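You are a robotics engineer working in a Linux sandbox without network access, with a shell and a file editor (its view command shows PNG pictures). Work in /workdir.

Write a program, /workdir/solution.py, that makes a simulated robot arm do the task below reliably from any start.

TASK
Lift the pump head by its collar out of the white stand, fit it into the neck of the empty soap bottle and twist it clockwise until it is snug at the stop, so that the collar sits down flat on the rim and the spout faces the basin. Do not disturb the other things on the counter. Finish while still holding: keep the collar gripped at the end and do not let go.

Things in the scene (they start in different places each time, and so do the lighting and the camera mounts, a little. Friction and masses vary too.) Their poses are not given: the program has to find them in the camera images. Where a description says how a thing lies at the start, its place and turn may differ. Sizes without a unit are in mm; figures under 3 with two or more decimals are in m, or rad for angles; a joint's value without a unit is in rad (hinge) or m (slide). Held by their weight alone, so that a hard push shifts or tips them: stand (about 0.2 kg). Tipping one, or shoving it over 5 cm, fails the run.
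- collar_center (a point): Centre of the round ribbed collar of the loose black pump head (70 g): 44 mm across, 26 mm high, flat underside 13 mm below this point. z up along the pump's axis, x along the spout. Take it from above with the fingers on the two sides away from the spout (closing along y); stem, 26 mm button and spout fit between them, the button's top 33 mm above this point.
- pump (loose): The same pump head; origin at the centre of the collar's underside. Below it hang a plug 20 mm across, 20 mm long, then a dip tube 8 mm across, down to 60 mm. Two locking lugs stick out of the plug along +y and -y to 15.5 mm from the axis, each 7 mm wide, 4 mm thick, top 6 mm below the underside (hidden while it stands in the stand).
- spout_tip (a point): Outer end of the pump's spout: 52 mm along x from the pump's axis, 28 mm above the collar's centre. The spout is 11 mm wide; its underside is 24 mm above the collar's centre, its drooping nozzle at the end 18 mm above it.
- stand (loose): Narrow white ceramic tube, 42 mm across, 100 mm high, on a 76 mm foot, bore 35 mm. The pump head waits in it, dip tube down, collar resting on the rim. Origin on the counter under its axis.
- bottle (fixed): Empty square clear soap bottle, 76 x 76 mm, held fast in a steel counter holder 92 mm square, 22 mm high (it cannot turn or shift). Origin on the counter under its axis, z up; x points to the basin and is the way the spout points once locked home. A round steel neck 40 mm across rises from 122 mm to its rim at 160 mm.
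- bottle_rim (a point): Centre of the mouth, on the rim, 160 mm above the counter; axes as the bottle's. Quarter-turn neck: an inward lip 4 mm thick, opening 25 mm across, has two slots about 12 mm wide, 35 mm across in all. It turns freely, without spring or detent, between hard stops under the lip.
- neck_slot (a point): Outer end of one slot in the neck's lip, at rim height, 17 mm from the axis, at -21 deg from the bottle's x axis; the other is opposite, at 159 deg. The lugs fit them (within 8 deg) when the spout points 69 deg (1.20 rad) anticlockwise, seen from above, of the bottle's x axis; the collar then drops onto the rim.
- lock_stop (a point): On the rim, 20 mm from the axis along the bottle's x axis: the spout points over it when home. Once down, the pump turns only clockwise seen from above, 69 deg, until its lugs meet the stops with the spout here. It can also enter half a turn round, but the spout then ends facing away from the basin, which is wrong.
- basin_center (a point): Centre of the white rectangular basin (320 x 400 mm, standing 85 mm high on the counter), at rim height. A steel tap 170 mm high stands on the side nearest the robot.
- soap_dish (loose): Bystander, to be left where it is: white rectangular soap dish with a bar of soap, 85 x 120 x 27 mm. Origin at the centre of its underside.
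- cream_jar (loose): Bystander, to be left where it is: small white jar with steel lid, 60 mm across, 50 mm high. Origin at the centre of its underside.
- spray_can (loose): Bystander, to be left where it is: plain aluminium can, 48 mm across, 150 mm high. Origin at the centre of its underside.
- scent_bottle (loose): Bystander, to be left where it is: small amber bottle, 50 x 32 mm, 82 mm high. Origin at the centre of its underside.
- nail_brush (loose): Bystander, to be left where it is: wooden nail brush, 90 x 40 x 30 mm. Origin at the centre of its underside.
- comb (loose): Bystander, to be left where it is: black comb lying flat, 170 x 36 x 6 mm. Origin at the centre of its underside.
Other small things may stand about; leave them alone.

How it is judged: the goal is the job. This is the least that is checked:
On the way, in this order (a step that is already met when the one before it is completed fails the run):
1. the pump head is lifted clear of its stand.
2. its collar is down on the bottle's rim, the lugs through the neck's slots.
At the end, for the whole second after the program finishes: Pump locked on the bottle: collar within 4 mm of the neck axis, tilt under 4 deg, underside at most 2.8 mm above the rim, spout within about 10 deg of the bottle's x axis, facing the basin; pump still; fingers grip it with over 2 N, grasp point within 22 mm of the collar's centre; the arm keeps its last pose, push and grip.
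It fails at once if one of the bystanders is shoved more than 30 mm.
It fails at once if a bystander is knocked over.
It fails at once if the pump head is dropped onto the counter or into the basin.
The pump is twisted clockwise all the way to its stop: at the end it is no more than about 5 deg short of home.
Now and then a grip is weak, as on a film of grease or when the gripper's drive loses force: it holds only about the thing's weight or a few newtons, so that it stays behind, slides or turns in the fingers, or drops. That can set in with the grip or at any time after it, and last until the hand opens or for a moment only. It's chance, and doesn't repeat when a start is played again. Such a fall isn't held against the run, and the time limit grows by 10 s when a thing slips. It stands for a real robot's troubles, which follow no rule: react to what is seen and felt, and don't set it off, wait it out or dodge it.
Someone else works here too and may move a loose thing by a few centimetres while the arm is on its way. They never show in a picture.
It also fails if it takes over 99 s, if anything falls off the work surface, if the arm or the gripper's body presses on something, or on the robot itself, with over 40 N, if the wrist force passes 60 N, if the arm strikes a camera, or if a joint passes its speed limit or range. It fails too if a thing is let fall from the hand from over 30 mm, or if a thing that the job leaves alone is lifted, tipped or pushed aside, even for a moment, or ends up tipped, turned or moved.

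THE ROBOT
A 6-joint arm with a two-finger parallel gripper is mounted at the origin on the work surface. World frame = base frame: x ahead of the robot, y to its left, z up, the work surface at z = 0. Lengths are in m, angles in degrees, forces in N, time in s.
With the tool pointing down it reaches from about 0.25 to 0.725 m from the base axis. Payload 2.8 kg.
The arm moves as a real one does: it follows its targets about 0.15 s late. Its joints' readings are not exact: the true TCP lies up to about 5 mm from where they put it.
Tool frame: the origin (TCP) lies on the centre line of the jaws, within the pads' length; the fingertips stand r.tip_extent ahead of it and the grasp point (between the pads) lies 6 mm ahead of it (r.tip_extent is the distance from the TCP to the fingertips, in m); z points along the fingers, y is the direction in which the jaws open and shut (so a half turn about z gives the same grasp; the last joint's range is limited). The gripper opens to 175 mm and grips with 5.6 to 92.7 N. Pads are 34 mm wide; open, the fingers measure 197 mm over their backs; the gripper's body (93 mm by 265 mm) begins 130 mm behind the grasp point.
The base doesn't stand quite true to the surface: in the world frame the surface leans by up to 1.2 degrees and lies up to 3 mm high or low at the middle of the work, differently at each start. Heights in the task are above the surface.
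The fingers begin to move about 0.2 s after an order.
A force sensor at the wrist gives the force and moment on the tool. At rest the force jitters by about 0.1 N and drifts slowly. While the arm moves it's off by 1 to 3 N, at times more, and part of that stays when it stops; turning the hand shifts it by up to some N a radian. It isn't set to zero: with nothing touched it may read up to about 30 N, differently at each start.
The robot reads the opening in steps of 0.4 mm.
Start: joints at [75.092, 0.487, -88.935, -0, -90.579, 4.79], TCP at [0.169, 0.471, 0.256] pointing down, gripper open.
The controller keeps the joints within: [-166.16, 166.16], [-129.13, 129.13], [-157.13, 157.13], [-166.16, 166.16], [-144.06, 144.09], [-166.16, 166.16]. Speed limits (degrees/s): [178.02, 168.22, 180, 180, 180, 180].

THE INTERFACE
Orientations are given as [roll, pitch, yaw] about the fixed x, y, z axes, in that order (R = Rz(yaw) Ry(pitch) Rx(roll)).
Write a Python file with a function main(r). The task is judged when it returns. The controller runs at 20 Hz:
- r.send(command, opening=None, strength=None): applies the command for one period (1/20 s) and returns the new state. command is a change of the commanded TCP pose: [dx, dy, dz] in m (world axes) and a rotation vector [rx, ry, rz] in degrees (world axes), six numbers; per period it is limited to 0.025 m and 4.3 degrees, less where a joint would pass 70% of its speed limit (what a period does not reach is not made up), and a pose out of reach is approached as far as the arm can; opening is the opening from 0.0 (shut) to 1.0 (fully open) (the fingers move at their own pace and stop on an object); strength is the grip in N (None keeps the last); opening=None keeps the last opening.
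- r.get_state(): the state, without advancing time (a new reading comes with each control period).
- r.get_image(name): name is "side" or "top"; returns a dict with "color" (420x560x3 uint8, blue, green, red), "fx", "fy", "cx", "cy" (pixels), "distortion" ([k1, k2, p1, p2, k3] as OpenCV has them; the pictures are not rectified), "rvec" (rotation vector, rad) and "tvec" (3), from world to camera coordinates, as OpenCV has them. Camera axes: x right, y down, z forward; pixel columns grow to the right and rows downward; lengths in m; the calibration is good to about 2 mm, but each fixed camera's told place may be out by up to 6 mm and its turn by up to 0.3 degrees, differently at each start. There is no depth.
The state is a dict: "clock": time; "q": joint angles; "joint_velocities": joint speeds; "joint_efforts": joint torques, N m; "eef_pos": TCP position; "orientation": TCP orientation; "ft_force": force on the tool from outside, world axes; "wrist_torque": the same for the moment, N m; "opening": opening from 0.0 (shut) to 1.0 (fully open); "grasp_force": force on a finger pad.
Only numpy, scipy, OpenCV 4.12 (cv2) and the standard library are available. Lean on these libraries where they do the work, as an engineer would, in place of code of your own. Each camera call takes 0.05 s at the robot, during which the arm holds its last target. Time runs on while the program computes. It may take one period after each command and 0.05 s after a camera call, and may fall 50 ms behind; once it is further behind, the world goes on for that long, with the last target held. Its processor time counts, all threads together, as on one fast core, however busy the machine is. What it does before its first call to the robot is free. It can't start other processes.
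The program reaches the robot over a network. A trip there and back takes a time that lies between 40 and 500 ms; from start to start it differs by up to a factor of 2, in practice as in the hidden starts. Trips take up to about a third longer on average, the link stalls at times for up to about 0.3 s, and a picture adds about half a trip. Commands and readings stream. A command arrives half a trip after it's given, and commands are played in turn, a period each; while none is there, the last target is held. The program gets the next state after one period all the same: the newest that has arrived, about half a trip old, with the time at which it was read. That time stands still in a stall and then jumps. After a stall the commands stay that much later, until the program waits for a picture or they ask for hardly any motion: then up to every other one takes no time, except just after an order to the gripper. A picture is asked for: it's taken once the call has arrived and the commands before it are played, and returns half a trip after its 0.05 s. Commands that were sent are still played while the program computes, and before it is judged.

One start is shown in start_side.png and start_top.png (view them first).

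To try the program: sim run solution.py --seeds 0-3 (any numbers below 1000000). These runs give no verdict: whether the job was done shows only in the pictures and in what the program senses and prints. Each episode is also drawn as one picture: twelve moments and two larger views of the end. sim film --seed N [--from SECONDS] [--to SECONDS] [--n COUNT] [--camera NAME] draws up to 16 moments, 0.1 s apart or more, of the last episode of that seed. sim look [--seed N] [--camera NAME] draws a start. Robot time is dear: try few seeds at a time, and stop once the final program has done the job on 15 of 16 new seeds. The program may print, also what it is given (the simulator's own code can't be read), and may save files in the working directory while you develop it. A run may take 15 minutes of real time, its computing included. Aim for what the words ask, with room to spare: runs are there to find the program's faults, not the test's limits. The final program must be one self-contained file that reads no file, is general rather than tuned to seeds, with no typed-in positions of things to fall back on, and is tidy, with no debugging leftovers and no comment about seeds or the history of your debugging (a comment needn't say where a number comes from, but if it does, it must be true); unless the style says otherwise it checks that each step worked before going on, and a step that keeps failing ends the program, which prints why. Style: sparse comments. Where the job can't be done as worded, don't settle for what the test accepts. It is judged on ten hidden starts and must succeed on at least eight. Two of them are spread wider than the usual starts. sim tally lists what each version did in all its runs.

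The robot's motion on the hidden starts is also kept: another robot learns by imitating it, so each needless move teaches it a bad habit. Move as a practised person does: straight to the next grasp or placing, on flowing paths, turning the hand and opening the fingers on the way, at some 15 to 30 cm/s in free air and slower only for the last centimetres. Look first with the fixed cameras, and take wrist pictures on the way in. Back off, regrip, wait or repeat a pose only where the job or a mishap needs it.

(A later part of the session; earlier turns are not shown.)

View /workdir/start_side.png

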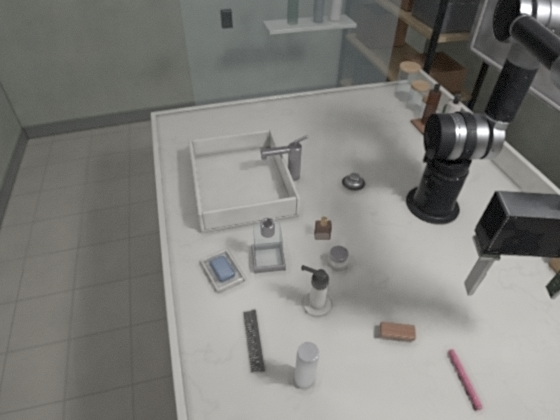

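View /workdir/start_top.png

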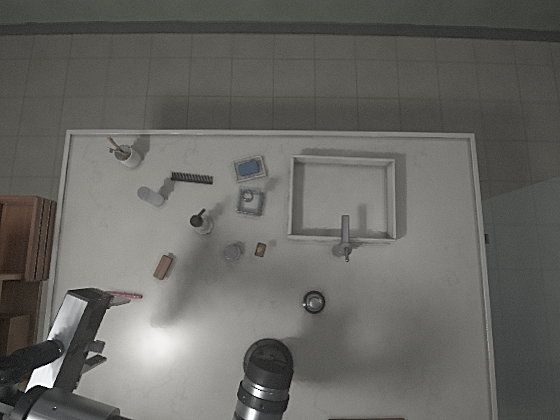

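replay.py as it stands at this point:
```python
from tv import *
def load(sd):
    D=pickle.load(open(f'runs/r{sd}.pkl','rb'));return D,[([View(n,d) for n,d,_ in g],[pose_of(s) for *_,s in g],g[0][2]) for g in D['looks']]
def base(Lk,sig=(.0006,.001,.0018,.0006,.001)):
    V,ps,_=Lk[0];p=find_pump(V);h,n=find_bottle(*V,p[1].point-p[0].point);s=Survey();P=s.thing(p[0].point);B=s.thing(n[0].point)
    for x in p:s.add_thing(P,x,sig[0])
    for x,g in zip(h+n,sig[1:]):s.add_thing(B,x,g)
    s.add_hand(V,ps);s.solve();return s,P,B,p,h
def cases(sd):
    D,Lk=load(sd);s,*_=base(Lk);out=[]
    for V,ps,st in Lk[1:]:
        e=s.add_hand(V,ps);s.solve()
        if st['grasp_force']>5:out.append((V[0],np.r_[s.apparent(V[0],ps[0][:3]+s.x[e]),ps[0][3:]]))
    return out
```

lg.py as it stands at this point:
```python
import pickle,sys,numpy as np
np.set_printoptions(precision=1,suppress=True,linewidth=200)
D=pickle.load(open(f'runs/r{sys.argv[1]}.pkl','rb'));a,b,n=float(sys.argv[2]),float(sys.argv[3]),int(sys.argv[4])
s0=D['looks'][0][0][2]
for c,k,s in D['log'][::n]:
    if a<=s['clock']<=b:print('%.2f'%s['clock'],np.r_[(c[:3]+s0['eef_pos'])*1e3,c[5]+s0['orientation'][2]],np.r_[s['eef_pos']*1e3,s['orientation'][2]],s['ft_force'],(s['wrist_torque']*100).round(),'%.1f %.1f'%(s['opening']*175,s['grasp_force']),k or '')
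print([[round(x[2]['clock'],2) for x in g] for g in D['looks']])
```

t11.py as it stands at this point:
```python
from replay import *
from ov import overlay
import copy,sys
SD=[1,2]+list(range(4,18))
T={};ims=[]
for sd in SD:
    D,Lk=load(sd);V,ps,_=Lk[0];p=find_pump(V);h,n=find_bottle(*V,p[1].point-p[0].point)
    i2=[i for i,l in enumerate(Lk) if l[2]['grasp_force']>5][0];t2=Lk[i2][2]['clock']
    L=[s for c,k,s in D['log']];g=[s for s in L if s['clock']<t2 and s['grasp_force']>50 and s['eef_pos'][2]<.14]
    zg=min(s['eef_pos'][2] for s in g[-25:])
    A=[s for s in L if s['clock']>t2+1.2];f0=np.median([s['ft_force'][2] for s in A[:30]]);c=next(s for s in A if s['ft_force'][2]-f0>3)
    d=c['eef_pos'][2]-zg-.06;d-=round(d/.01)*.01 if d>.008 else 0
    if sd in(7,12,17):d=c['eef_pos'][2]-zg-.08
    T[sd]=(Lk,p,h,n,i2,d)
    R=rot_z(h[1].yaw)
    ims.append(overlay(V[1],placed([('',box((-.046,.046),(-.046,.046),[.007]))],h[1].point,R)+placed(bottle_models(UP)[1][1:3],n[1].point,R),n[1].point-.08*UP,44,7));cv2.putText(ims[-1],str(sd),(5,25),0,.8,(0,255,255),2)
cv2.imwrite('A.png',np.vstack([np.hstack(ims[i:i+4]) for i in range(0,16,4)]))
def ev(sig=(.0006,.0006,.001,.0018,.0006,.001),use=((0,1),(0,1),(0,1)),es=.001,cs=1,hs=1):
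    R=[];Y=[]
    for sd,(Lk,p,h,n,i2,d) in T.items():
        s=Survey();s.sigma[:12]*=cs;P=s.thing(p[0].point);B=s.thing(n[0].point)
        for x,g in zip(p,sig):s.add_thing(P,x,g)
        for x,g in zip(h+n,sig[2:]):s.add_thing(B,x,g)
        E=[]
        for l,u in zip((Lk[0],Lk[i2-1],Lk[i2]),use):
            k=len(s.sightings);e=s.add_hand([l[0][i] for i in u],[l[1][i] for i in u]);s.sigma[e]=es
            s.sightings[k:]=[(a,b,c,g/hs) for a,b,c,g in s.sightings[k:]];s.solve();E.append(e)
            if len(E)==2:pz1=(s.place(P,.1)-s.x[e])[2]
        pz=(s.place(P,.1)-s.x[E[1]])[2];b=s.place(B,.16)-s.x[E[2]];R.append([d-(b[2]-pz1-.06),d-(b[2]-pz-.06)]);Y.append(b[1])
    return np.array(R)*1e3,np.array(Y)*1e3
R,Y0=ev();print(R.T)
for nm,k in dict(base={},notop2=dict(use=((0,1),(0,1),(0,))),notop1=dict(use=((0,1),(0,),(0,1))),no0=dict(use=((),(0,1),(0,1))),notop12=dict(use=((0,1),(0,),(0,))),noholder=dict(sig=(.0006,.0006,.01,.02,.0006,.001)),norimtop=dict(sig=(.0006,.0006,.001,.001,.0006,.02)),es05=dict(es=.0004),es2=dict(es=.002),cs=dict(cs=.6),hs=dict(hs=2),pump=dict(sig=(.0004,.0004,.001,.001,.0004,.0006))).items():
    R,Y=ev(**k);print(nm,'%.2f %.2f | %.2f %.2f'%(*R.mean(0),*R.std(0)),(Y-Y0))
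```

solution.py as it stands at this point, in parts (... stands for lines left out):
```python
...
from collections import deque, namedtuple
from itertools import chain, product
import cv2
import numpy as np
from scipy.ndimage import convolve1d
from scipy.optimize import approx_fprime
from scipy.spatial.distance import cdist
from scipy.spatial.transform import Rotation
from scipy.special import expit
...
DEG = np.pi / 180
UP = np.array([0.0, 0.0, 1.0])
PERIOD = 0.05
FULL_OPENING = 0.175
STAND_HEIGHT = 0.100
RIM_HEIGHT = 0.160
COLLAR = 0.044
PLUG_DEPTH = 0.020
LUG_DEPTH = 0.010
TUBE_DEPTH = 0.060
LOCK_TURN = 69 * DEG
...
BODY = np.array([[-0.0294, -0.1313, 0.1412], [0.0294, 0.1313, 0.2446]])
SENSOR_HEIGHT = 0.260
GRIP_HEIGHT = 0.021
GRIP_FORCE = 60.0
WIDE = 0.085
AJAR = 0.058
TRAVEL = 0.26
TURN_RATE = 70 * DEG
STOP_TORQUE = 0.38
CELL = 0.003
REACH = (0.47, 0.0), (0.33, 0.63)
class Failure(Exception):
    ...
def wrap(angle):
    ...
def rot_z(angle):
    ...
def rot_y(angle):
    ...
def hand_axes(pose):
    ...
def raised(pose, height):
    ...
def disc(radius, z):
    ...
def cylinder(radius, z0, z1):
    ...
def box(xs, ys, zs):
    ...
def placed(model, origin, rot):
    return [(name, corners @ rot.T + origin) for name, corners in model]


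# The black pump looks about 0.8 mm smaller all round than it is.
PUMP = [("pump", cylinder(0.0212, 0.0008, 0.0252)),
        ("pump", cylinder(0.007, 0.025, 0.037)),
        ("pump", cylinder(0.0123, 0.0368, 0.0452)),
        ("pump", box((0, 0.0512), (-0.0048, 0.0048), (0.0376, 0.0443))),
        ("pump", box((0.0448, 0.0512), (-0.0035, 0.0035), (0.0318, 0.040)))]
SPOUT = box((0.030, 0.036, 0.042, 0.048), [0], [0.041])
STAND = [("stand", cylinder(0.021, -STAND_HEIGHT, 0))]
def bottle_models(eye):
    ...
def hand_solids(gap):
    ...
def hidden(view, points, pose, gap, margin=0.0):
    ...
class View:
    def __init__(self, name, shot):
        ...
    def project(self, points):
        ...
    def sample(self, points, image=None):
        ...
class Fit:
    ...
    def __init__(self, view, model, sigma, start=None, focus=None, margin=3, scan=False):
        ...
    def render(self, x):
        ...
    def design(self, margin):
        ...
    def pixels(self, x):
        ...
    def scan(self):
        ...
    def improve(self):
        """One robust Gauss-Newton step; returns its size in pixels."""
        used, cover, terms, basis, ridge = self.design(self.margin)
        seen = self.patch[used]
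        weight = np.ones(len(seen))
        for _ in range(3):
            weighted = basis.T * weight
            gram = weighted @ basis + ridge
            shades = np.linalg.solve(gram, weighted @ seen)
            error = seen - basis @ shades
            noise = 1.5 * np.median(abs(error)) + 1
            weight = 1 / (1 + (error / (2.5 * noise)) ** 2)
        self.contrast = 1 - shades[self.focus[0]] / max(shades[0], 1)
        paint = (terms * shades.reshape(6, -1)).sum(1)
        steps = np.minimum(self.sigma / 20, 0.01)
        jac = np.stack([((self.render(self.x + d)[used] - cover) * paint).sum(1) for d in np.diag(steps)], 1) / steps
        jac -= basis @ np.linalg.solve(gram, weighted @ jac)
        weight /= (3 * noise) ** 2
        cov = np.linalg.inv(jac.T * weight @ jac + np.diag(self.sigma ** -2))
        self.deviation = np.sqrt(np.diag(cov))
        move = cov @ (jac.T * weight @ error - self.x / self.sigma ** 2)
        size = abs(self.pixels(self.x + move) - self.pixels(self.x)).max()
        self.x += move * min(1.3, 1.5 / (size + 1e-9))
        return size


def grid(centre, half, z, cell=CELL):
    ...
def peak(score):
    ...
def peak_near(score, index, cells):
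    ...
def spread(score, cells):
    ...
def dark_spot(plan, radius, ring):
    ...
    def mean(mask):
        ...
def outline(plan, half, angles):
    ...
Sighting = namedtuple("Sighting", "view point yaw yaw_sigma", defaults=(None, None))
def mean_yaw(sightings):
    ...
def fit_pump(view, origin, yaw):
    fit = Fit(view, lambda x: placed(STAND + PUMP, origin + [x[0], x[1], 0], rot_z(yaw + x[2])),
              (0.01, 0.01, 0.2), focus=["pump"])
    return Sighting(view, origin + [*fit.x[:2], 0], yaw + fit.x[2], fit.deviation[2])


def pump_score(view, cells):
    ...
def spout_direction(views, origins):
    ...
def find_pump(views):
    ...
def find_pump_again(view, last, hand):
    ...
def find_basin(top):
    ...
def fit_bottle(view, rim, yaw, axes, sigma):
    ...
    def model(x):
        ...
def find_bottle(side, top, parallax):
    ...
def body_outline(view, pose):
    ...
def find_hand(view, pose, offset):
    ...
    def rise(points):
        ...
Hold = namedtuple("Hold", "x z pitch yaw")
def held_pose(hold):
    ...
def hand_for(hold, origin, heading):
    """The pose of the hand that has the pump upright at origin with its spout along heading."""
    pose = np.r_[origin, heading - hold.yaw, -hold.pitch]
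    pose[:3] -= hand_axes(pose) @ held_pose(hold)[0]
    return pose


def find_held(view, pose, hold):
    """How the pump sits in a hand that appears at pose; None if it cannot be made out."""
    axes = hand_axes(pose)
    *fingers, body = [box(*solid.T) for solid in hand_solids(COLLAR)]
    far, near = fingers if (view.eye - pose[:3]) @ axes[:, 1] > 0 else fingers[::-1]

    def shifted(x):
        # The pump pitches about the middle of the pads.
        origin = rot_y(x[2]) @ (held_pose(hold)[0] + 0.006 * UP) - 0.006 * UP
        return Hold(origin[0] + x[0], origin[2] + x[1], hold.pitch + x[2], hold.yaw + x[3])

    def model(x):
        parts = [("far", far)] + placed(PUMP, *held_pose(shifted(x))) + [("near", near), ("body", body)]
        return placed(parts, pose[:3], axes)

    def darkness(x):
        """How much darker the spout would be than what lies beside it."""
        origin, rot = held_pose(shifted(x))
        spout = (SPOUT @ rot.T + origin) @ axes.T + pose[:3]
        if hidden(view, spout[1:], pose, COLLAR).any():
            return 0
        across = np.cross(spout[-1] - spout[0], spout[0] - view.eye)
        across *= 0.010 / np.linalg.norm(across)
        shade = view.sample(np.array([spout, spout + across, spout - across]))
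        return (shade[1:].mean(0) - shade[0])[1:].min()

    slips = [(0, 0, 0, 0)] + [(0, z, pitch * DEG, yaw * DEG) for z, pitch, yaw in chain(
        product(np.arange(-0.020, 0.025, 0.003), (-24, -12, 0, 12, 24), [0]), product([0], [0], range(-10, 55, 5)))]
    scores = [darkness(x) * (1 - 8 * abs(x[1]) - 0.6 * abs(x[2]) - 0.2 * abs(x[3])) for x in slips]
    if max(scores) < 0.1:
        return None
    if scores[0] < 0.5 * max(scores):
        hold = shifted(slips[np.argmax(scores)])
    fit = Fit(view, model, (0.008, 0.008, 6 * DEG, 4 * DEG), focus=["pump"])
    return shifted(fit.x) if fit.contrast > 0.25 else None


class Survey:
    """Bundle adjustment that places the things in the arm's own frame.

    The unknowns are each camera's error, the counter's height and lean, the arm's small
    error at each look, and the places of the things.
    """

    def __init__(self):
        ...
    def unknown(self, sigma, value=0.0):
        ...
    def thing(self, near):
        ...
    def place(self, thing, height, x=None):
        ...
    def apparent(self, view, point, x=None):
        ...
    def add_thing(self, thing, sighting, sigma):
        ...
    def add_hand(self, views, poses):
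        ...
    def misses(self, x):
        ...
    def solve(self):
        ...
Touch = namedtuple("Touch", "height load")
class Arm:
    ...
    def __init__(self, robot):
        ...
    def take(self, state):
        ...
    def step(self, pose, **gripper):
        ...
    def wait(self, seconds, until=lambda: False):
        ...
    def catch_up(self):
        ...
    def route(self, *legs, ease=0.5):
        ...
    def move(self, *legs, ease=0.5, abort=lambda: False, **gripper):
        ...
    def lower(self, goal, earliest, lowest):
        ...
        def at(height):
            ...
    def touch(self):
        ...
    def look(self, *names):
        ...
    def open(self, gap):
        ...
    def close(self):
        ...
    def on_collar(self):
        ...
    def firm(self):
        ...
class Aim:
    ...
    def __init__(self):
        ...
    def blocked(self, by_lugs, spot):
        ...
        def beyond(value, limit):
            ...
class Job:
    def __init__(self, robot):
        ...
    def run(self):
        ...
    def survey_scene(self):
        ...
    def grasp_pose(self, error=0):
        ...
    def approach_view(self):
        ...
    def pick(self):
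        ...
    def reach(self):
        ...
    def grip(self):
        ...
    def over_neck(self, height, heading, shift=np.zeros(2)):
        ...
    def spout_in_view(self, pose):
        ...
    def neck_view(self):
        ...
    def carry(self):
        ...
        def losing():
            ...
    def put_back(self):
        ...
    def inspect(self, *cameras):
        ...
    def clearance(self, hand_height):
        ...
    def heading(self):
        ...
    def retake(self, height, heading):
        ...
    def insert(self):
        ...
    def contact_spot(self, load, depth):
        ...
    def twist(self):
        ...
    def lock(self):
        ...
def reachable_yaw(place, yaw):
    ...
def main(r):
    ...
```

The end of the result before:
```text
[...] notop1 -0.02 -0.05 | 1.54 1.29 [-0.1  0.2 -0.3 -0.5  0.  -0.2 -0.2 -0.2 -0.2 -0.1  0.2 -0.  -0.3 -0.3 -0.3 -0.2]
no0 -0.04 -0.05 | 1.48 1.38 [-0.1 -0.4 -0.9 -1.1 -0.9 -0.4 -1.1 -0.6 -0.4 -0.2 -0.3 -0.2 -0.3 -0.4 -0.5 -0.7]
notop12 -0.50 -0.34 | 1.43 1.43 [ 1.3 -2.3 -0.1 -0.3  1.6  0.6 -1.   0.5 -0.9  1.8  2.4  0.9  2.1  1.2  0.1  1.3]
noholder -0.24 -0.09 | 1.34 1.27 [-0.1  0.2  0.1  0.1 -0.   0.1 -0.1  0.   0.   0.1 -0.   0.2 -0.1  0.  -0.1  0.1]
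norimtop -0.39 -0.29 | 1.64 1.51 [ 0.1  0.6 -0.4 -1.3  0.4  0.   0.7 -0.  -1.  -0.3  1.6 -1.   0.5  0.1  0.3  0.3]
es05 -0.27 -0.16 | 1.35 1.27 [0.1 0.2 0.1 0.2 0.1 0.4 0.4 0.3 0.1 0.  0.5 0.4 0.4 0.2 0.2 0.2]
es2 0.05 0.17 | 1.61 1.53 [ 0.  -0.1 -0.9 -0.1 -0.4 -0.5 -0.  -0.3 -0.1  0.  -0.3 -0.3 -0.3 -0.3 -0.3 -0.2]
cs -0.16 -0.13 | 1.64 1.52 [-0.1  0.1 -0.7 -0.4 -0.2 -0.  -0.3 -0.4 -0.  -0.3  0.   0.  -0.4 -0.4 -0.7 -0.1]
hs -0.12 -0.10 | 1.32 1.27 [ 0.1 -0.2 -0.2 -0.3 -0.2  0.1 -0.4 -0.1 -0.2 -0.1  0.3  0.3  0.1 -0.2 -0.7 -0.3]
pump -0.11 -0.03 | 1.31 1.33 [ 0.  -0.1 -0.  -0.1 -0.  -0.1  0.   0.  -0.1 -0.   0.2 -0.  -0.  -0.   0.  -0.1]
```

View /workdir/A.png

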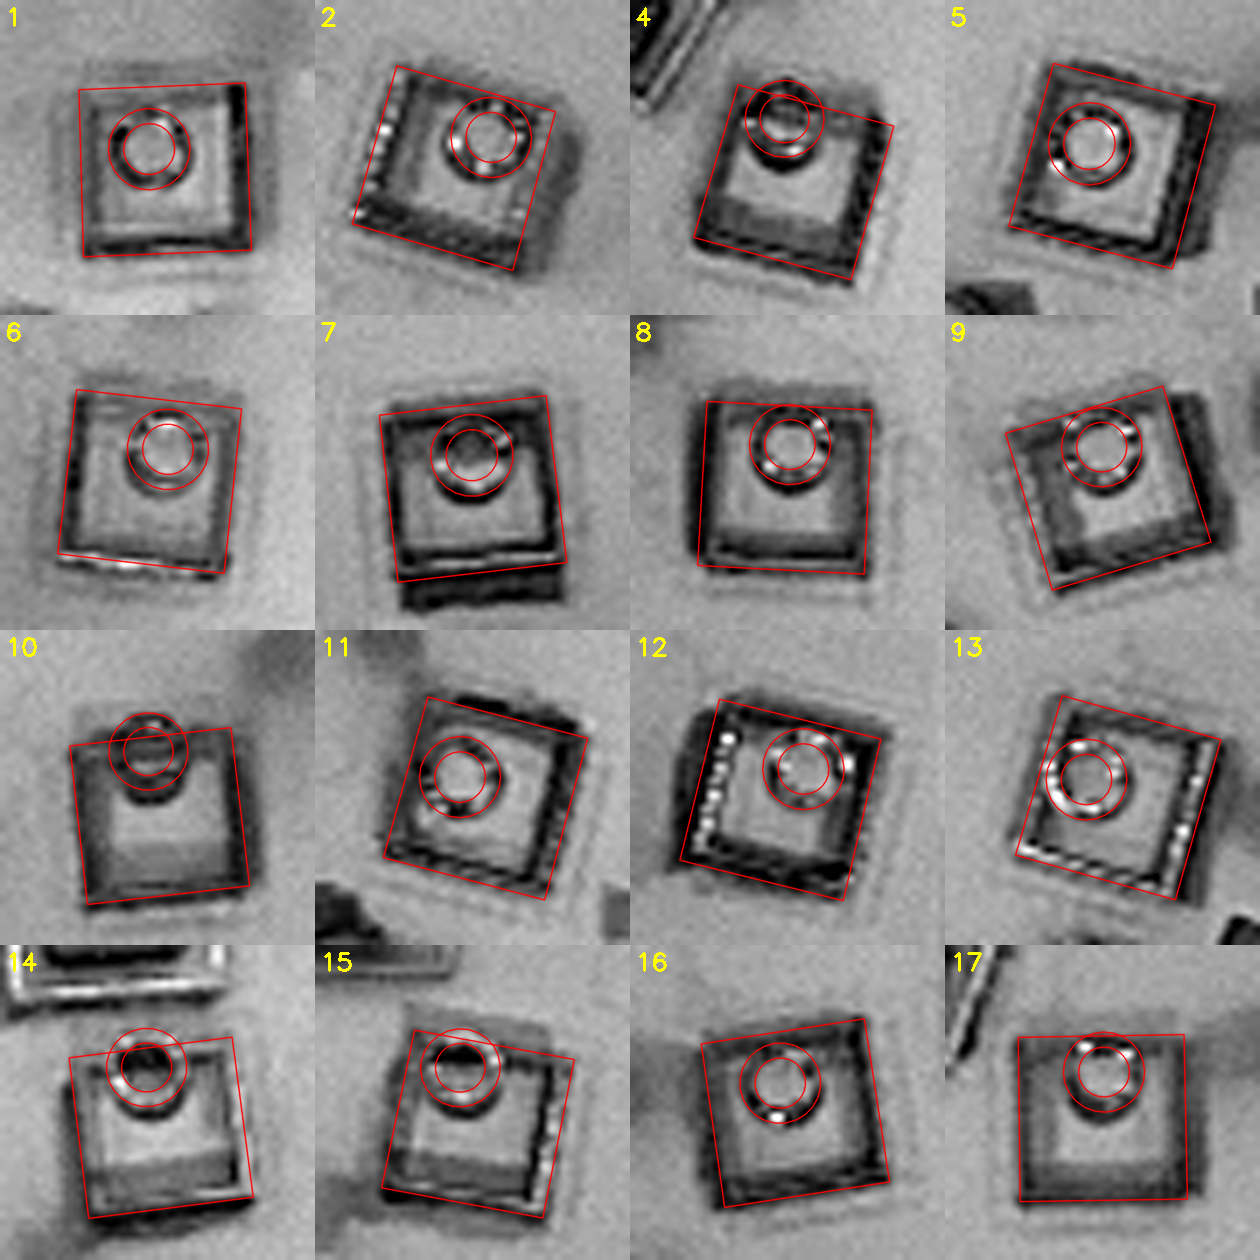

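```bash
cd /workdir; python3 - <<'E'
s=open('solution.py').read()
def cut(a,b,new):
    global s
    i=s.index(a);j=s.index(b,i);s=s[:i]+new+s[j:]
cut("def find_held","class Survey",'''def find_held(view, pose, hold, pitching):
    """How the pump sits in a hand that appears at pose, judged by its spout seen from the side.

    hold is how it is believed to sit. Returns None if the spout cannot be made out.
    """
    axes = hand_axes(pose)
    *fingers, body = [box(*solid.T) for solid in hand_solids(COLLAR)]
    far, near = fingers if (view.eye - pose[:3]) @ axes[:, 1] > 0 else fingers[::-1]

    def slipped(x):
        pads = -0.006 * UP
        origin = pads + rot_y(x[2]) @ (held_pose(hold)[0] - pads)
        return Hold(origin[0] + x[0], origin[2] + x[1], hold.pitch + x[2], hold.yaw)

    def darkness(x):
        """How much darker the spout would be than what lies on both sides of it."""
        origin, rot = held_pose(slipped(x))
        spout = (SPOUT @ rot.T + origin) @ axes.T + pose[:3]
        across = np.cross(spout[-1] - spout[0], spout[0] - view.eye)
        across *= 0.011 / np.linalg.norm(across)
        shade = view.sample(np.array([spout, spout + across, spout - across]))
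        return np.median(shade[1:].min(0) - shade[0])

    def model(x):
        parts = [("far", far)] + placed(PUMP, *held_pose(slipped(start + x))) + [("near", near), ("body", body)]
        return placed(parts, pose[:3], axes)

    slips = np.array(list(product([0], np.arange(-0.020, 0.025, 0.002), np.array((0, -12, 12, -24, 24) if pitching else [0]) * DEG)))
    scores = [darkness(x) * (1 - 10 * abs(x[1]) - abs(x[2])) for x in slips]
    if max(scores) < 0.1:
        return None
    start = slips[np.argmax(scores)]
    fit = Fit(view, model, (0.005, 0.003, (5 if pitching else 0.5) * DEG), focus=["spout"])
    return slipped(start + fit.x)


''')
s=s.replace('''        ("pump", box((0, 0.0512), (-0.0048, 0.0048), (0.0376, 0.0443))),
        ("pump", box((0.0448''','''        ("pump", box((0, 0.036), (-0.0048, 0.0048), (0.0376, 0.0443))),
        ("spout", box((0.033, 0.0512), (-0.0048, 0.0048), (0.0376, 0.0443))),
        ("spout", box((0.0448''').replace('focus=["pump"])','focus=["pump", "spout"])')
s=s.replace('''        self.contrast = 1 - shades[self.focus[0]] / max(shades[0], 1)
''','')
open('solution.py','w').write(s)
E
cat > t12.py <<'E'
from replay import *
C=pickle.load(open('cases.pkl','rb'))
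for sd,c in C.items():
    v,ap=c[0];o=[]
    for h,p in((Hold(-.0002,-.0216,0,0),False),(Hold(-.0002,-.0216,0,0),True),(Hold(.003,-.0076,0,0),False),(Hold(-.003,-.0316,.2,0),True)):
        r=find_held(v,ap,h,p);o.append(r and np.subtract(r,(-.0002,-.0216,0,0))[:3]*[1e3,1e3,57])
    print(sd,*o)
E
python3 t12.py
cat > t13.py <<'E'
exec(open('t11.py').read().split("def ev")[0])
FY={1:-3.4,2:-1.4,4:-1.2,5:-8.6,6:-8.5,8:-10.6,9:6,10:-6.3,11:7,13:2.8,14:5.9,15:-3.3,16:-6.7}
def addh(s,views,poses,tilt,es):
    error=s.unknown([es]*3)
    for view,pose in zip(views,poses):
        c=pose[:3]+BODY.mean(0);pts,seen,nm=find_hand(view,pose,s.apparent(view,c)-c);Rq=rot_z(np.arctan2(pose[1],pose[0]))
        s.sightings.append((view,lambda x,pts=pts,pose=pose,Rq=Rq:pts+x[error]+np.cross(Rq@x[tilt],pts-pose[:3]),seen,nm/.001))
    return error
def ev(ts=.3,es=.001,sp=None,use=((0,1),(0,1),(0,1)),pr=0):
    R=[];Y=[];TL=[]
    for sd,(Lk,p,h,n,i2,d) in T.items():
        s=Survey();P=s.thing(p[0].point);B=s.thing(n[0].point);tilt=s.unknown([ts*DEG]*3)
        for x in p:s.add_thing(P,x,.0006)
        for x,g in zip(h+n,(.0015,.003,.0006,.0008)):s.add_thing(B,x,g)
        E=[]
        for l,u in zip((Lk[0],Lk[i2-1],Lk[i2]),use):
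            E.append(addh(s,[l[0][i] for i in u],[l[1][i] for i in u],tilt,es));s.solve()
            if len(E)==2:g0=s.place(P,.1)-s.x[E[1]]
        if sp:
            v,pose=Lk[i2][0][0],Lk[i2][1][0];ap=np.r_[s.apparent(v,pose[:3]+s.x[E[2]]),pose[3:]];h0=Hold(-.0002,-.0216,0,0);r=find_held(v,ap,h0,False)
            seen=ap[:3]+hand_axes(ap)@held_pose(r)[0];Rg=rot_z(mean_yaw(p))
            def loc(x):
                dd=(s.place(P,.1,x)-x[E[1]]-g0)@Rg*[1,0,1];return pose[:3]+x[E[2]]+hand_axes(pose)@(held_pose(h0)[0]+dd)
            s.sightings.append((v,loc,seen,np.linalg.svd([seen-v.eye])[2][1:]/sp));s.solve()
        pz=(s.place(P,.1)-s.x[E[1]])[2];b=s.place(B,.16)-s.x[E[2]];R.append([d-(b[2]-g0[2]-.06),d-(b[2]-pz-.06)]);Y.append(b[1]);TL.append(s.x[tilt]/DEG)
    if pr:print(np.array(TL).T.round(2)*10)
    return np.array(R)*1e3,np.array(Y)*1e3
R,Y0=ev(ts=.001);print(SD);print([FY.get(s) for s in SD])
for nm,k in dict(base=dict(ts=.001),t3=dict(pr=1),t3e5=dict(es=.0005),sp=dict(sp=.001),spe=dict(sp=.001,es=.0005),sp0=dict(sp=.001,ts=.001),sp2=dict(sp=.001,es=.0005,use=((0,1),(0,),(0,1)))).items():
    R,Y=ev(**k);print(nm,'%.2f %.2f | %.2f %.2f'%(*R.mean(0),*R.std(0)),(Y-Y0),'\n      ',R[:,1])
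E
OPENBLAS_NUM_THREADS=1 python3 t13.py
```

```text
1 [ 0.4 -0.5 -0. ] [ 0.4 -0.6 -0.1] [ 0.5 -0.6 -0.1] [-2.9  3.6  5.4]
2 [ 0.  -0.6  0.1] [-1.2  0.7  2. ] [ 0.  -0.5  0.1] [-4.4  4.3  7.1]
4 [-1.2  0.   0.1] [-1.5  0.4  0.6] [-1.1 -0.   0. ] [-6.6  6.6  9.3]
5 [-1.6  3.5 -0. ] [-0.3  2.1 -0.9] [-0.9  2.7  0. ] [-5.1  7.6  6.3]
6 [-0.8  0.1 -0. ] [-1.4  0.6  0.9] [-0.8 -0.1 -0. ] [-4.1  3.5  5.3]
7 [1.  1.1 0.1] [-0.2  2.4  2.1] [1.  1.2 0.1] [-1.7  4.2  4.5]
8 [-1.9 -1.   0.1] [-2.3 -0.5  0.7] [-1.8 -1.  -0. ] [-7.3  5.3  9.2]
9 [ 0.3 -2.4  0.1] [-0.4 -1.9  1.3] [ 0.4 -2.7  0.1] [-5.2  4.2 10.1]
10 [-0.   0.7  0. ] [-0.1  0.9  0.2] [0.  0.7 0. ] [-4.5  6.1  7.8]
11 [0.6 0.1 0. ] [-0.1  0.2  1.1] [ 1.   0.2 -0. ] [-5.   6.8 10. ]
12 [ 0.2 -3.   0. ] [-1.1 -1.6  2.2] [ 0.2 -3.   0. ] [-3.8  1.6  6.5]
13 [-0.8 -0.   0. ] [-1.1  0.3  0.5] [-0.7 -0.1 -0. ] [-5.3  4.7  7.9]
14 [-0.6 -1.4 -0. ] [-0.3 -1.7 -0.6] [-0.5 -1.4 -0.1] [-3.7  1.9  4.6]
15 [ 0. -2. -0.] [-0.1 -1.8  0.3] [ 0.  -1.8  0. ] [-3.2  2.1  5.6]
16 [-0.2 -0.4  0. ] [-0.4 -0.2  0.3] [-0.2 -0.4  0. ] [-3.4  3.7  6.3]
17 [-0.8  3.2  0.1] [-2.9  5.5  4.1] [-0.8  2.9  0. ] [-5.4  8.4  8.3]
[1, 2, 4, 5, 6, 7, 8, 9, 10, 11, 12, 13, 14, 15, 16, 17]
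[-3.4, -1.4, -1.2, -8.6, -8.5, None, -10.6, 6, -6.3, 7, None, 2.8, 5.9, -3.3, -6.7, None]
base -0.17 -0.01 | 1.22 1.21 [0. 0. 0. 0. 0. 0. 0. 0. 0. 0. 0. 0. 0. 0. 0. 0.] 
       [-0.3  1.7  1.1 -1.5  0.2 -1.9 -1.1  0.9 -0.4  1.  -2.   1.8  1.2  0.4 -0.1 -1.1]
[[-1.4 -2.6 -1.6  0.5 -1.5 -1.3 -0.7 -0.7  0.5 -0.5 -1.4  0.2 -2.3 -2.5  0.6 -0.5]
 [ 2.9  1.6  1.   4.3  4.2  1.   4.6  2.8  2.7  3.3  1.5  1.8 -0.4  2.7  3.8  4. ]
 [-0.   0.5  0.2  1.2  0.4  0.7  1.2  2.1  0.8  0.9  0.7  1.2  0.8  0.   0.5  2. ]]
t3 0.02 -0.01 | 1.36 1.29 [ 0.7  0.8  0.6  0.1  0.4  0.5  0.6  0.5  0.   0.3  0.4  0.1  0.9  1.  -0.1  0.4] 
       [-0.   2.   1.2 -1.7  0.  -2.  -1.3  1.  -0.8  1.2 -1.8  1.7  1.2  0.4 -0.2 -1.2]
t3e5 -0.04 -0.04 | 1.32 1.26 [0.9 1.1 0.7 0.4 0.5 1.  0.9 0.9 0.4 0.4 0.9 0.6 1.2 1.3 0.2 0.6] 
       [-0.2  2.2  1.1 -1.6  0.  -2.1 -0.9  1.2 -0.9  0.9 -2.   1.3  1.3  0.2 -0.4 -1. ]
sp -0.01 -0.26 | 1.45 1.28 [ 0.3  0.4  0.3  0.5  0.3  0.6 -0.1  0.4  0.3  0.3 -0.1 -0.1  0.5  0.3 -0.1  0.8] 
       [-0.5  1.   1.1 -1.1 -0.2 -1.8 -1.9  0.6 -0.6  1.4 -3.3  1.6  0.5 -0.2 -0.6 -0.4]
spe -0.04 -0.31 | 1.42 1.22 [0.5 0.5 0.4 0.7 0.4 1.  0.1 0.6 0.7 0.4 0.3 0.4 0.8 0.6 0.2 0.9] 
       [-0.6  0.9  1.  -1.  -0.1 -2.  -1.5  0.8 -0.8  1.1 -3.2  1.1  0.7 -0.3 -0.7 -0.4]
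sp0 -0.12 -0.15 | 1.28 1.23 [-0.  -0.2 -0.2  0.1 -0.2  0.2 -0.4 -0.3  0.1  0.1 -0.3 -0.1 -0.2 -0.2 -0.2  0.1] 
       [-0.4  0.8  1.2 -0.8  0.2 -1.6 -1.4  0.3 -0.1  1.2 -3.5  1.7  0.8 -0.  -0.4 -0.3]
sp2 0.37 -0.13 | 1.48 1.18 [ 0.5  0.7 -0.3 -0.2  0.7  0.7 -0.5  0.3  0.1  0.5  0.3  0.4  0.3  0.1 -0.2  0.6] 
       [-0.4  1.   1.  -0.7  0.5 -1.8 -1.5  0.9 -0.8  1.4 -2.9  1.2  0.8 -0.2 -0.6 -0. ]
```

```bash
cd /workdir; python3 lg.py 11 7.5 12.5 3 | cut -c1-150; python3 lg.py 16 5.5 12 4| cut -c1-150;  python3 lg.py 17 6 12 4| cut -c1-150; sed -n '/^# -* motion/,$p' solution.py | wc -l
```

```text
7.64 [641.9 250.  144.4 -58.7] [582.9 277.6 224.4 -58.8] [-7.5  5.1 -5.1] [ 1.  7. -2.] 85.0 0.0 
7.78 [641.9 250.  128.8 -58.7] [603.1 268.8 216.6 -58.7] [-6.3  4.9 -3.7] [ 2.  2. -1.] 85.0 0.0 
7.95 [641.9 250.  120.8 -58.7] [627.  257.2 201.2 -58.8] [-6.9  5.2 -4.2] [-4. -7. -1.] 85.0 0.0 
8.08 [641.9 250.  118.1 -58.7] [638.5 251.9 185.3 -58.8] [-6.4  4.2 -4.1] [-5. -8. -2.] 85.0 0.0 
8.25 [641.9 250.  117.9 -58.7] [642.4 250.9 162.6 -58.7] [-6.9  4.7 -5. ] [ 0. -1. -0.] 85.0 0.0 
8.39 [641.9 250.  117.9 -58.7] [641.8 250.7 143.  -58.7] [-7.2  4.5 -5.2] [-0.  1. -2.] 85.0 0.0 
8.54 [641.9 250.  117.9 -58.7] [641.8 250.6 128.6 -58.7] [-7.   4.3 -5.9] [-1. -1. -1.] 85.0 0.0 
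8.67 [641.9 250.  117.9 -58.7] [641.9 250.7 122.3 -58.7] [-6.8  4.7 -5. ] [-0.  1. -1.] 85.0 0.0 
8.82 [641.9 250.  117.9 -58.7] [642.1 250.5 119.4 -58.7] [-6.9  4.6 -5. ] [ 1.  0. -1.] 85.0 0.0 
8.99 [641.9 250.  117.9 -58.7] [642.2 250.4 118.9 -58.7] [-6.9  4.6 -4.8] [-0.  0. -1.] 83.9 0.0 
9.14 [641.9 250.  117.9 -58.7] [642.2 250.4 118.7 -58.7] [-6.8  4.6 -4.8] [ 0.  2. -0.] 53.4 0.0 
9.29 [641.9 250.  117.9 -58.7] [642.2 250.4 118.6 -58.7] [-7.1  4.5 -3.9] [-2.  3. -2.] 43.1 60.0 
9.45 [641.9 250.  117.9 -58.7] [642.2 250.4 118.7 -58.7] [-6.8  4.7 -4.4] [ 2. -3. -2.] 43.8 5.8 {'opening': 0.33142857142857146}
9.56 [641.9 250.  117.9 -58.7] [642.2 250.3 118.6 -58.7] [-6.7  4.8 -4.7] [ 4. -4. -1.] 43.8 1.6 
9.74 [641.9 250.  117.9 -58.7] [642.  250.3 118.4 -58.7] [-6.7  5.  -4.6] [ 3. -3. -2.] 43.8 1.5 
9.87 [641.9 250.  117.9 -58.7] [642.  250.3 118.3 -58.7] [-6.7  5.  -4.5] [ 4. -4. -1.] 43.8 1.5 
10.03 [641.9 250.  117.9 -58.7] [642.  250.3 118.3 -58.7] [-6.9  4.9 -4.5] [ 2. -6. -1.] 43.8 1.5 
10.19 [641.9 250.  117.9 -58.7] [642.  250.3 118.3 -58.7] [-6.9  4.9 -4.7] [-0.  2.  0.] 48.2 0.0 
10.32 [641.9 250.  117.9 -58.7] [642.  250.3 118.3 -58.7] [-6.9  4.9 -4.6] [ 0.  2. -1.] 57.4 0.0 
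10.48 [641.9 250.  117.9 -58.7] [642.  250.3 118.3 -58.7] [-6.9  4.8 -4.6] [ 1. -0. -0.] 57.8 0.0 
10.64 [641.9 250.  117.9 -58.7] [642.  250.3 118.3 -58.7] [-6.9  4.8 -4.6] [ 0.  0. -1.] 58.2 0.0 
10.79 [641.9 250.  117.9 -58.7] [642.  250.3 118.3 -58.7] [-6.9  4.9 -4.7] [-1.  0. -2.] 58.2 0.0 
10.88 [641.9 250.  117.9 -58.7] [642.  250.3 118.3 -58.7] [-6.9  4.8 -4.6] [ 1.  2. -1.] 58.2 0.0 
11.07 [641.9 250.  117.9 -58.7] [642.  250.3 118.3 -58.7] [-6.8  4.9 -4.6] [-0. -0. -2.] 58.2 0.0 
11.25 [641.9 250.  117.9 -58.7] [642.  250.3 118.3 -58.7] [-6.9  4.8 -4.6] [ 0.  1. -2.] 58.2 0.0 
11.38 [641.9 250.  117.9 -58.7] [642.  250.3 118.3 -58.7] [-6.8  4.8 -4.5] [-0. -0. -0.] 46.0 0.0 
11.48 [641.9 250.  117.9 -58.7] [642.  250.3 118.3 -58.7] [-6.9  4.8 -4. ] [ 2. -1. -0.] 43.1 60.0 
11.70 [641.9 250.  118.  -58.7] [642.  250.3 118.3 -58.7] [-6.9  4.9 -4.2] [ 2. -2. -1.] 43.1 60.0 
11.85 [641.9 250.  120.  -58.7] [642.  250.3 118.3 -58.7] [-6.9  4.8 -4.1] [ 1. -1.  0.] 43.1 60.0 
11.99 [641.9 250.  127.6 -58.7] [642.  250.3 118.3 -58.7] [-6.9  4.9 -4.1] [ 1. -1. -2.] 43.1 60.0 
12.13 [641.9 250.  144.2 -58.7] [642.  250.3 118.3 -58.7] [-6.9  4.8 -4.2] [ 1. -1.  0.] 43.1 60.0 
12.22 [641.9 250.  168.9 -58.7] [642.  250.3 118.3 -58.7] [-6.9  4.7 -4. ] [ 2. -2. -1.] 43.1 60.0 
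12.44 [641.8 249.8 197.7 -58.7] [642.  250.3 118.3 -58.7] [-6.8  4.8 -4.2] [ 2. -2. -2.] 43.1 60.0 
[[0.53, 1.42], [5.47, 6.29], [15.03, 15.86], [26.31], [31.94], [35.56], [38.87], [51.84], [56.64]]
5.54 [361.  415.5 122.9  47.3] [360.6 417.6 178.8  47.2] [ 5.1 -1.2  6.3] [-22. -30.  13.] 85.0 0.0 
5.73 [361.  415.5 119.8  47.3] [360.7 416.2 150.4  47.3] [ 4.8 -1.   5. ] [-23. -21.  14.] 85.0 0.0 
5.93 [361.  415.5 119.7  47.3] [360.6 416.  130.1  47.4] [ 4.3 -1.6  4.6] [-24. -20.  13.] 85.0 0.0 
6.12 [361.  415.5 119.7  47.3] [360.9 416.  122.3  47.3] [ 4.3 -1.3  5. ] [-22. -20.  12.] 85.0 0.0 
6.33 [361.  415.5 119.7  47.3] [361.2 416.  120.8  47.3] [ 4.5 -1.4  5.5] [-23. -20.  13.] 85.0 0.0 
6.54 [361.  415.5 119.7  47.3] [361.1 416.  120.5  47.3] [ 4.5 -1.4  5.3] [-23. -21.  11.] 61.5 0.0 
6.70 [361.  415.5 119.7  47.3] [361.1 415.9 120.5  47.3] [ 4.1 -1.1  6.2] [-17. -14.  13.] 43.1 60.0 
6.93 [361.  415.5 119.7  47.3] [361.1 415.9 120.4  47.3] [ 4.3 -1.2  5.9] [-21. -21.  13.] 43.4 25.1 
7.13 [361.  415.5 119.7  47.3] [361.1 415.9 120.5  47.3] [ 4.4 -1.2  5.9] [-21. -22.  13.] 43.4 25.0 
7.31 [361.  415.5 119.7  47.3] [361.1 415.9 120.4  47.3] [ 4.8 -1.1  6.8] [-14. -32.  14.] 43.4 25.0 
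7.49 [361.  415.5 119.7  47.3] [361.1 415.8 120.2  47.3] [ 4.3 -1.3  5.3] [-21. -21.  13.] 52.6 0.0 
7.74 [361.  415.5 119.7  47.3] [361.  415.6 120.   47.3] [ 4.5 -1.5  5.4] [-22. -19.  12.] 57.8 0.0 
7.93 [361.  415.5 119.7  47.3] [361.  415.7 120.   47.3] [ 4.5 -1.4  5.4] [-22. -21.  14.] 58.2 0.0 
8.12 [361.  415.5 119.7  47.3] [361.  415.6 120.   47.3] [ 4.5 -1.4  5.4] [-22. -21.  13.] 58.2 0.0 
8.34 [361.  415.5 119.7  47.3] [361.  415.6 120.   47.3] [ 4.5 -1.4  5.5] [-22. -21.  13.] 58.2 0.0 
8.53 [361.  415.5 119.7  47.3] [361.  415.6 120.   47.3] [ 4.6 -1.5  5.4] [-22. -21.  11.] 52.6 0.0 
8.74 [361.  415.5 119.7  47.3] [361.  415.6 120.   47.3] [ 4.4 -1.1  5.6] [-18. -19.  13.] 43.1 60.0 
8.93 [361.  415.5 120.2  47.3] [361.  415.6 120.   47.3] [ 4.4 -1.3  5.6] [-18. -20.  13.] 43.1 60.0 
9.11 [361.  415.5 126.   47.3] [361.  415.6 120.   47.3] [ 4.4 -1.3  5.6] [-19. -18.  12.] 43.1 60.0 
9.31 [361.  415.5 146.   47.3] [361.  415.6 120.   47.3] [ 4.4 -1.2  5.5] [-18. -18.  13.] 43.1 60.0 
9.53 [361.  415.5 180.2  47.3] [360.9 415.5 120.1  47.3] [ 4.6 -1.2  3.7] [-21. -23.  12.] 43.1 60.0 
9.71 [361.4 414.3 218.7  47.1] [360.5 415.  127.8  47.3] [ 4.3 -0.6  3.3] [-20. -21.  14.] 43.1 60.0 
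9.93 [366.6 400.7 247.5  45. ] [361.  415.7 154.9  47.3] [ 4.7 -1.4  4.4] [-21. -22.  13.] 43.1 60.0 
10.13 [380.  364.9 258.1  39.5] [361.4 416.1 192.8  47.3] [ 4.7 -0.5  4. ] [-18. -21.  14.] 43.1 60.0 
10.29 [398.  317.3 258.9  32.2] [362.4 414.1 222.3  47. ] [ 4.  -0.9  4.8] [-15. -16.  13.] 43.1 60.0 
10.53 [416.3 268.6 258.9  24.7] [371.1 392.1 252.6  43.5] [ 4.4 -0.5  5.6] [ -8. -13.  14.] 43.1 60.0 
10.70 [434.7 220.  258.9  17.2] [384.  359.4 260.3  38.5] [ 5.  -1.1  4.7] [-17. -15.  14.] 43.1 60.0 
10.93 [453.  171.3 258.9   9.7] [404.9 303.5 261.6  30. ] [ 3.8 -0.3  5.3] [-21. -16.  13.] 43.1 60.0 
11.13 [471.3 122.6 258.9   2.2] [423.2 254.7 261.7  22.5] [ 3.2 -0.9  4.7] [-21. -14.  13.] 43.1 60.0 
11.34 [489.1  75.4 258.9  -5.1] [442.3 204.  261.7  14.6] [5.1 0.  2.6] [-19. -10.  12.] 43.1 60.0 
11.49 [502.   41.3 258.9 -10.3] [456.1 167.4 261.7   9. ] [ 5.7 -0.3  3.2] [-17. -13.  11.] 43.1 60.0 
11.72 [506.6  29.1 258.9 -12.2] [475.9 110.1 261.9   0.3] [ 4.6 -1.3  4.3] [-19.  -8.  11.] 43.1 60.0 
11.92 [506.9  28.2 258.9 -12.3] [491.8  67.  261.9  -6.3] [ 4.6 -0.9  4.9] [-24.  -9.  10.] 43.1 60.0 
[[0.39, 1.09], [3.52, 4.08], [12.59, 13.22], [21.67]]
6.17 [457.2 209.1 253.1  30.1] [456.9 209.4 253.8  30.1] [11.1  1.6 -3.8] [ 6. 46. 43.] 85.0 0.0 
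6.35 [463.8 203.  242.4  30.1] [456.9 209.4 253.8  30.1] [11.1  1.6 -3.7] [ 7. 47. 41.] 85.0 0.0 
6.56 [479.  189.1 215.1  30.1] [456.9 209.4 253.8  30.1] [11.1  1.5 -3.7] [ 6. 47. 41.] 85.0 0.0 
6.77 [487.  181.7 183.7  30.1] [457.4 209.4 253.6  30.2] [10.7  1.6 -3.7] [ 8. 49. 41.] 85.0 0.0 
6.93 [487.6 181.2 153.3  30.1] [461.6 207.4 250.5  30.2] [11.6  2.  -2.7] [13. 52. 42.] 85.0 0.0 
7.12 [487.6 181.2 132.8  30.1] [471.3 197.5 232.2  30.2] [10.5  1.9 -3.5] [ 9. 48. 43.] 85.0 0.0 
7.34 [487.6 181.2 125.   30.1] [484.5 183.8 197.4  30. ] [12.1  1.6 -3.3] [ 0. 42. 42.] 85.0 0.0 
7.57 [487.6 181.2 123.9  30.1] [487.6 180.5 162.4  30. ] [11.6  1.8 -4.8] [ 3. 46. 42.] 85.0 0.0 
7.77 [487.6 181.2 123.9  30.1] [487.6 180.4 138.6  30.1] [11.3  1.9 -4.2] [ 5. 48. 43.] 85.0 0.0 
7.97 [487.6 181.2 123.9  30.1] [487.9 180.6 127.9  30.1] [11.3  1.9 -4. ] [ 5. 47. 41.] 85.0 0.0 
8.12 [487.6 181.2 123.9  30.1] [487.9 180.6 125.1  30.1] [11.5  1.5 -3.7] [ 5. 48. 42.] 85.0 0.0 
8.37 [487.6 181.2 123.9  30.1] [488.  180.6 124.4  30.1] [11.5  1.4 -3.5] [ 5. 46. 43.] 69.2 0.0 
8.55 [487.6 181.2 123.9  30.1] [487.9 180.8 124.3  30.1] [11.7  1.  -2.4] [-5. 45. 43.] 43.1 60.0 
8.76 [487.6 181.2 123.9  30.1] [487.7 181.2 124.3  30.1] [11.4  1.4 -3.4] [ 0. 46. 42.] 43.8 4.1 
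8.97 [487.6 181.2 123.9  30.1] [487.6 181.2 124.2  30.1] [11.6  1.4 -3.3] [ 1. 43. 43.] 43.8 3.5 
9.17 [487.6 181.2 123.9  30.1] [487.5 181.2 124.   30.1] [11.6  1.2 -3.2] [ 2. 44. 42.] 43.8 3.5 
9.37 [487.6 181.2 123.9  30.1] [487.6 181.2 124.   30.1] [11.7  1.4 -3.3] [ 1. 44. 43.] 43.8 3.5 
9.55 [487.6 181.2 123.9  30.1] [487.5 181.2 124.   30.1] [11.4  1.5 -3.6] [ 5. 48. 43.] 56.3 0.0 
9.74 [487.6 181.2 123.9  30.1] [487.5 181.2 124.   30.1] [11.5  1.5 -3.4] [ 6. 47. 43.] 57.8 0.0 
9.95 [487.6 181.2 123.9  30.1] [487.5 181.2 124.   30.1] [11.4  1.5 -3.6] [ 5. 47. 43.] 58.2 0.0 
10.16 [487.6 181.2 123.9  30.1] [487.6 181.2 124.   30.1] [11.5  1.5 -3.6] [ 7. 48. 43.] 58.2 0.0 
10.34 [487.6 181.2 123.9  30.1] [487.5 181.1 124.   30.1] [11.5  1.6 -3.6] [ 7. 48. 43.] 58.2 0.0 
10.57 [487.6 181.2 123.9  30.1] [487.5 181.2 124.   30.1] [11.5  1.5 -3.5] [ 7. 47. 42.] 52.6 0.0 
10.76 [487.6 181.2 123.9  30.1] [487.6 181.1 124.   30.1] [11.6  1.4 -3. ] [ 6. 45. 43.] 43.1 60.0 
10.96 [487.6 181.2 125.   30.1] [487.6 181.1 124.   30.1] [11.5  1.4 -3. ] [ 6. 45. 42.] 43.1 60.0 
11.17 [487.6 181.2 133.7  30.1] [487.6 181.1 124.   30.1] [11.5  1.5 -3.1] [ 6. 45. 43.] 43.1 60.0 
11.36 [487.6 181.2 157.8  30.1] [487.6 181.1 124.   30.1] [11.5  1.5 -3. ] [ 5. 45. 42.] 43.1 60.0 
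11.56 [487.6 181.1 194.   30.1] [487.6 181.1 124.   30.1] [11.5  1.4 -3. ] [ 7. 46. 43.] 43.1 60.0 
11.77 [489.5 177.6 230.9  29.4] [486.5 180.6 125.7  30.1] [11.8  1.4 -5.6] [ 1. 42. 43.] 43.1 60.0 
11.94 [500.3 157.8 253.5  25.4] [486.9 180.9 141.3  30.1] [11.7  2.  -5.2] [ 7. 47. 42.] 43.1 60.0 
[[0.58, 1.4], [5.12, 5.89], [14.22, 15.18], [26.67]]
410
```

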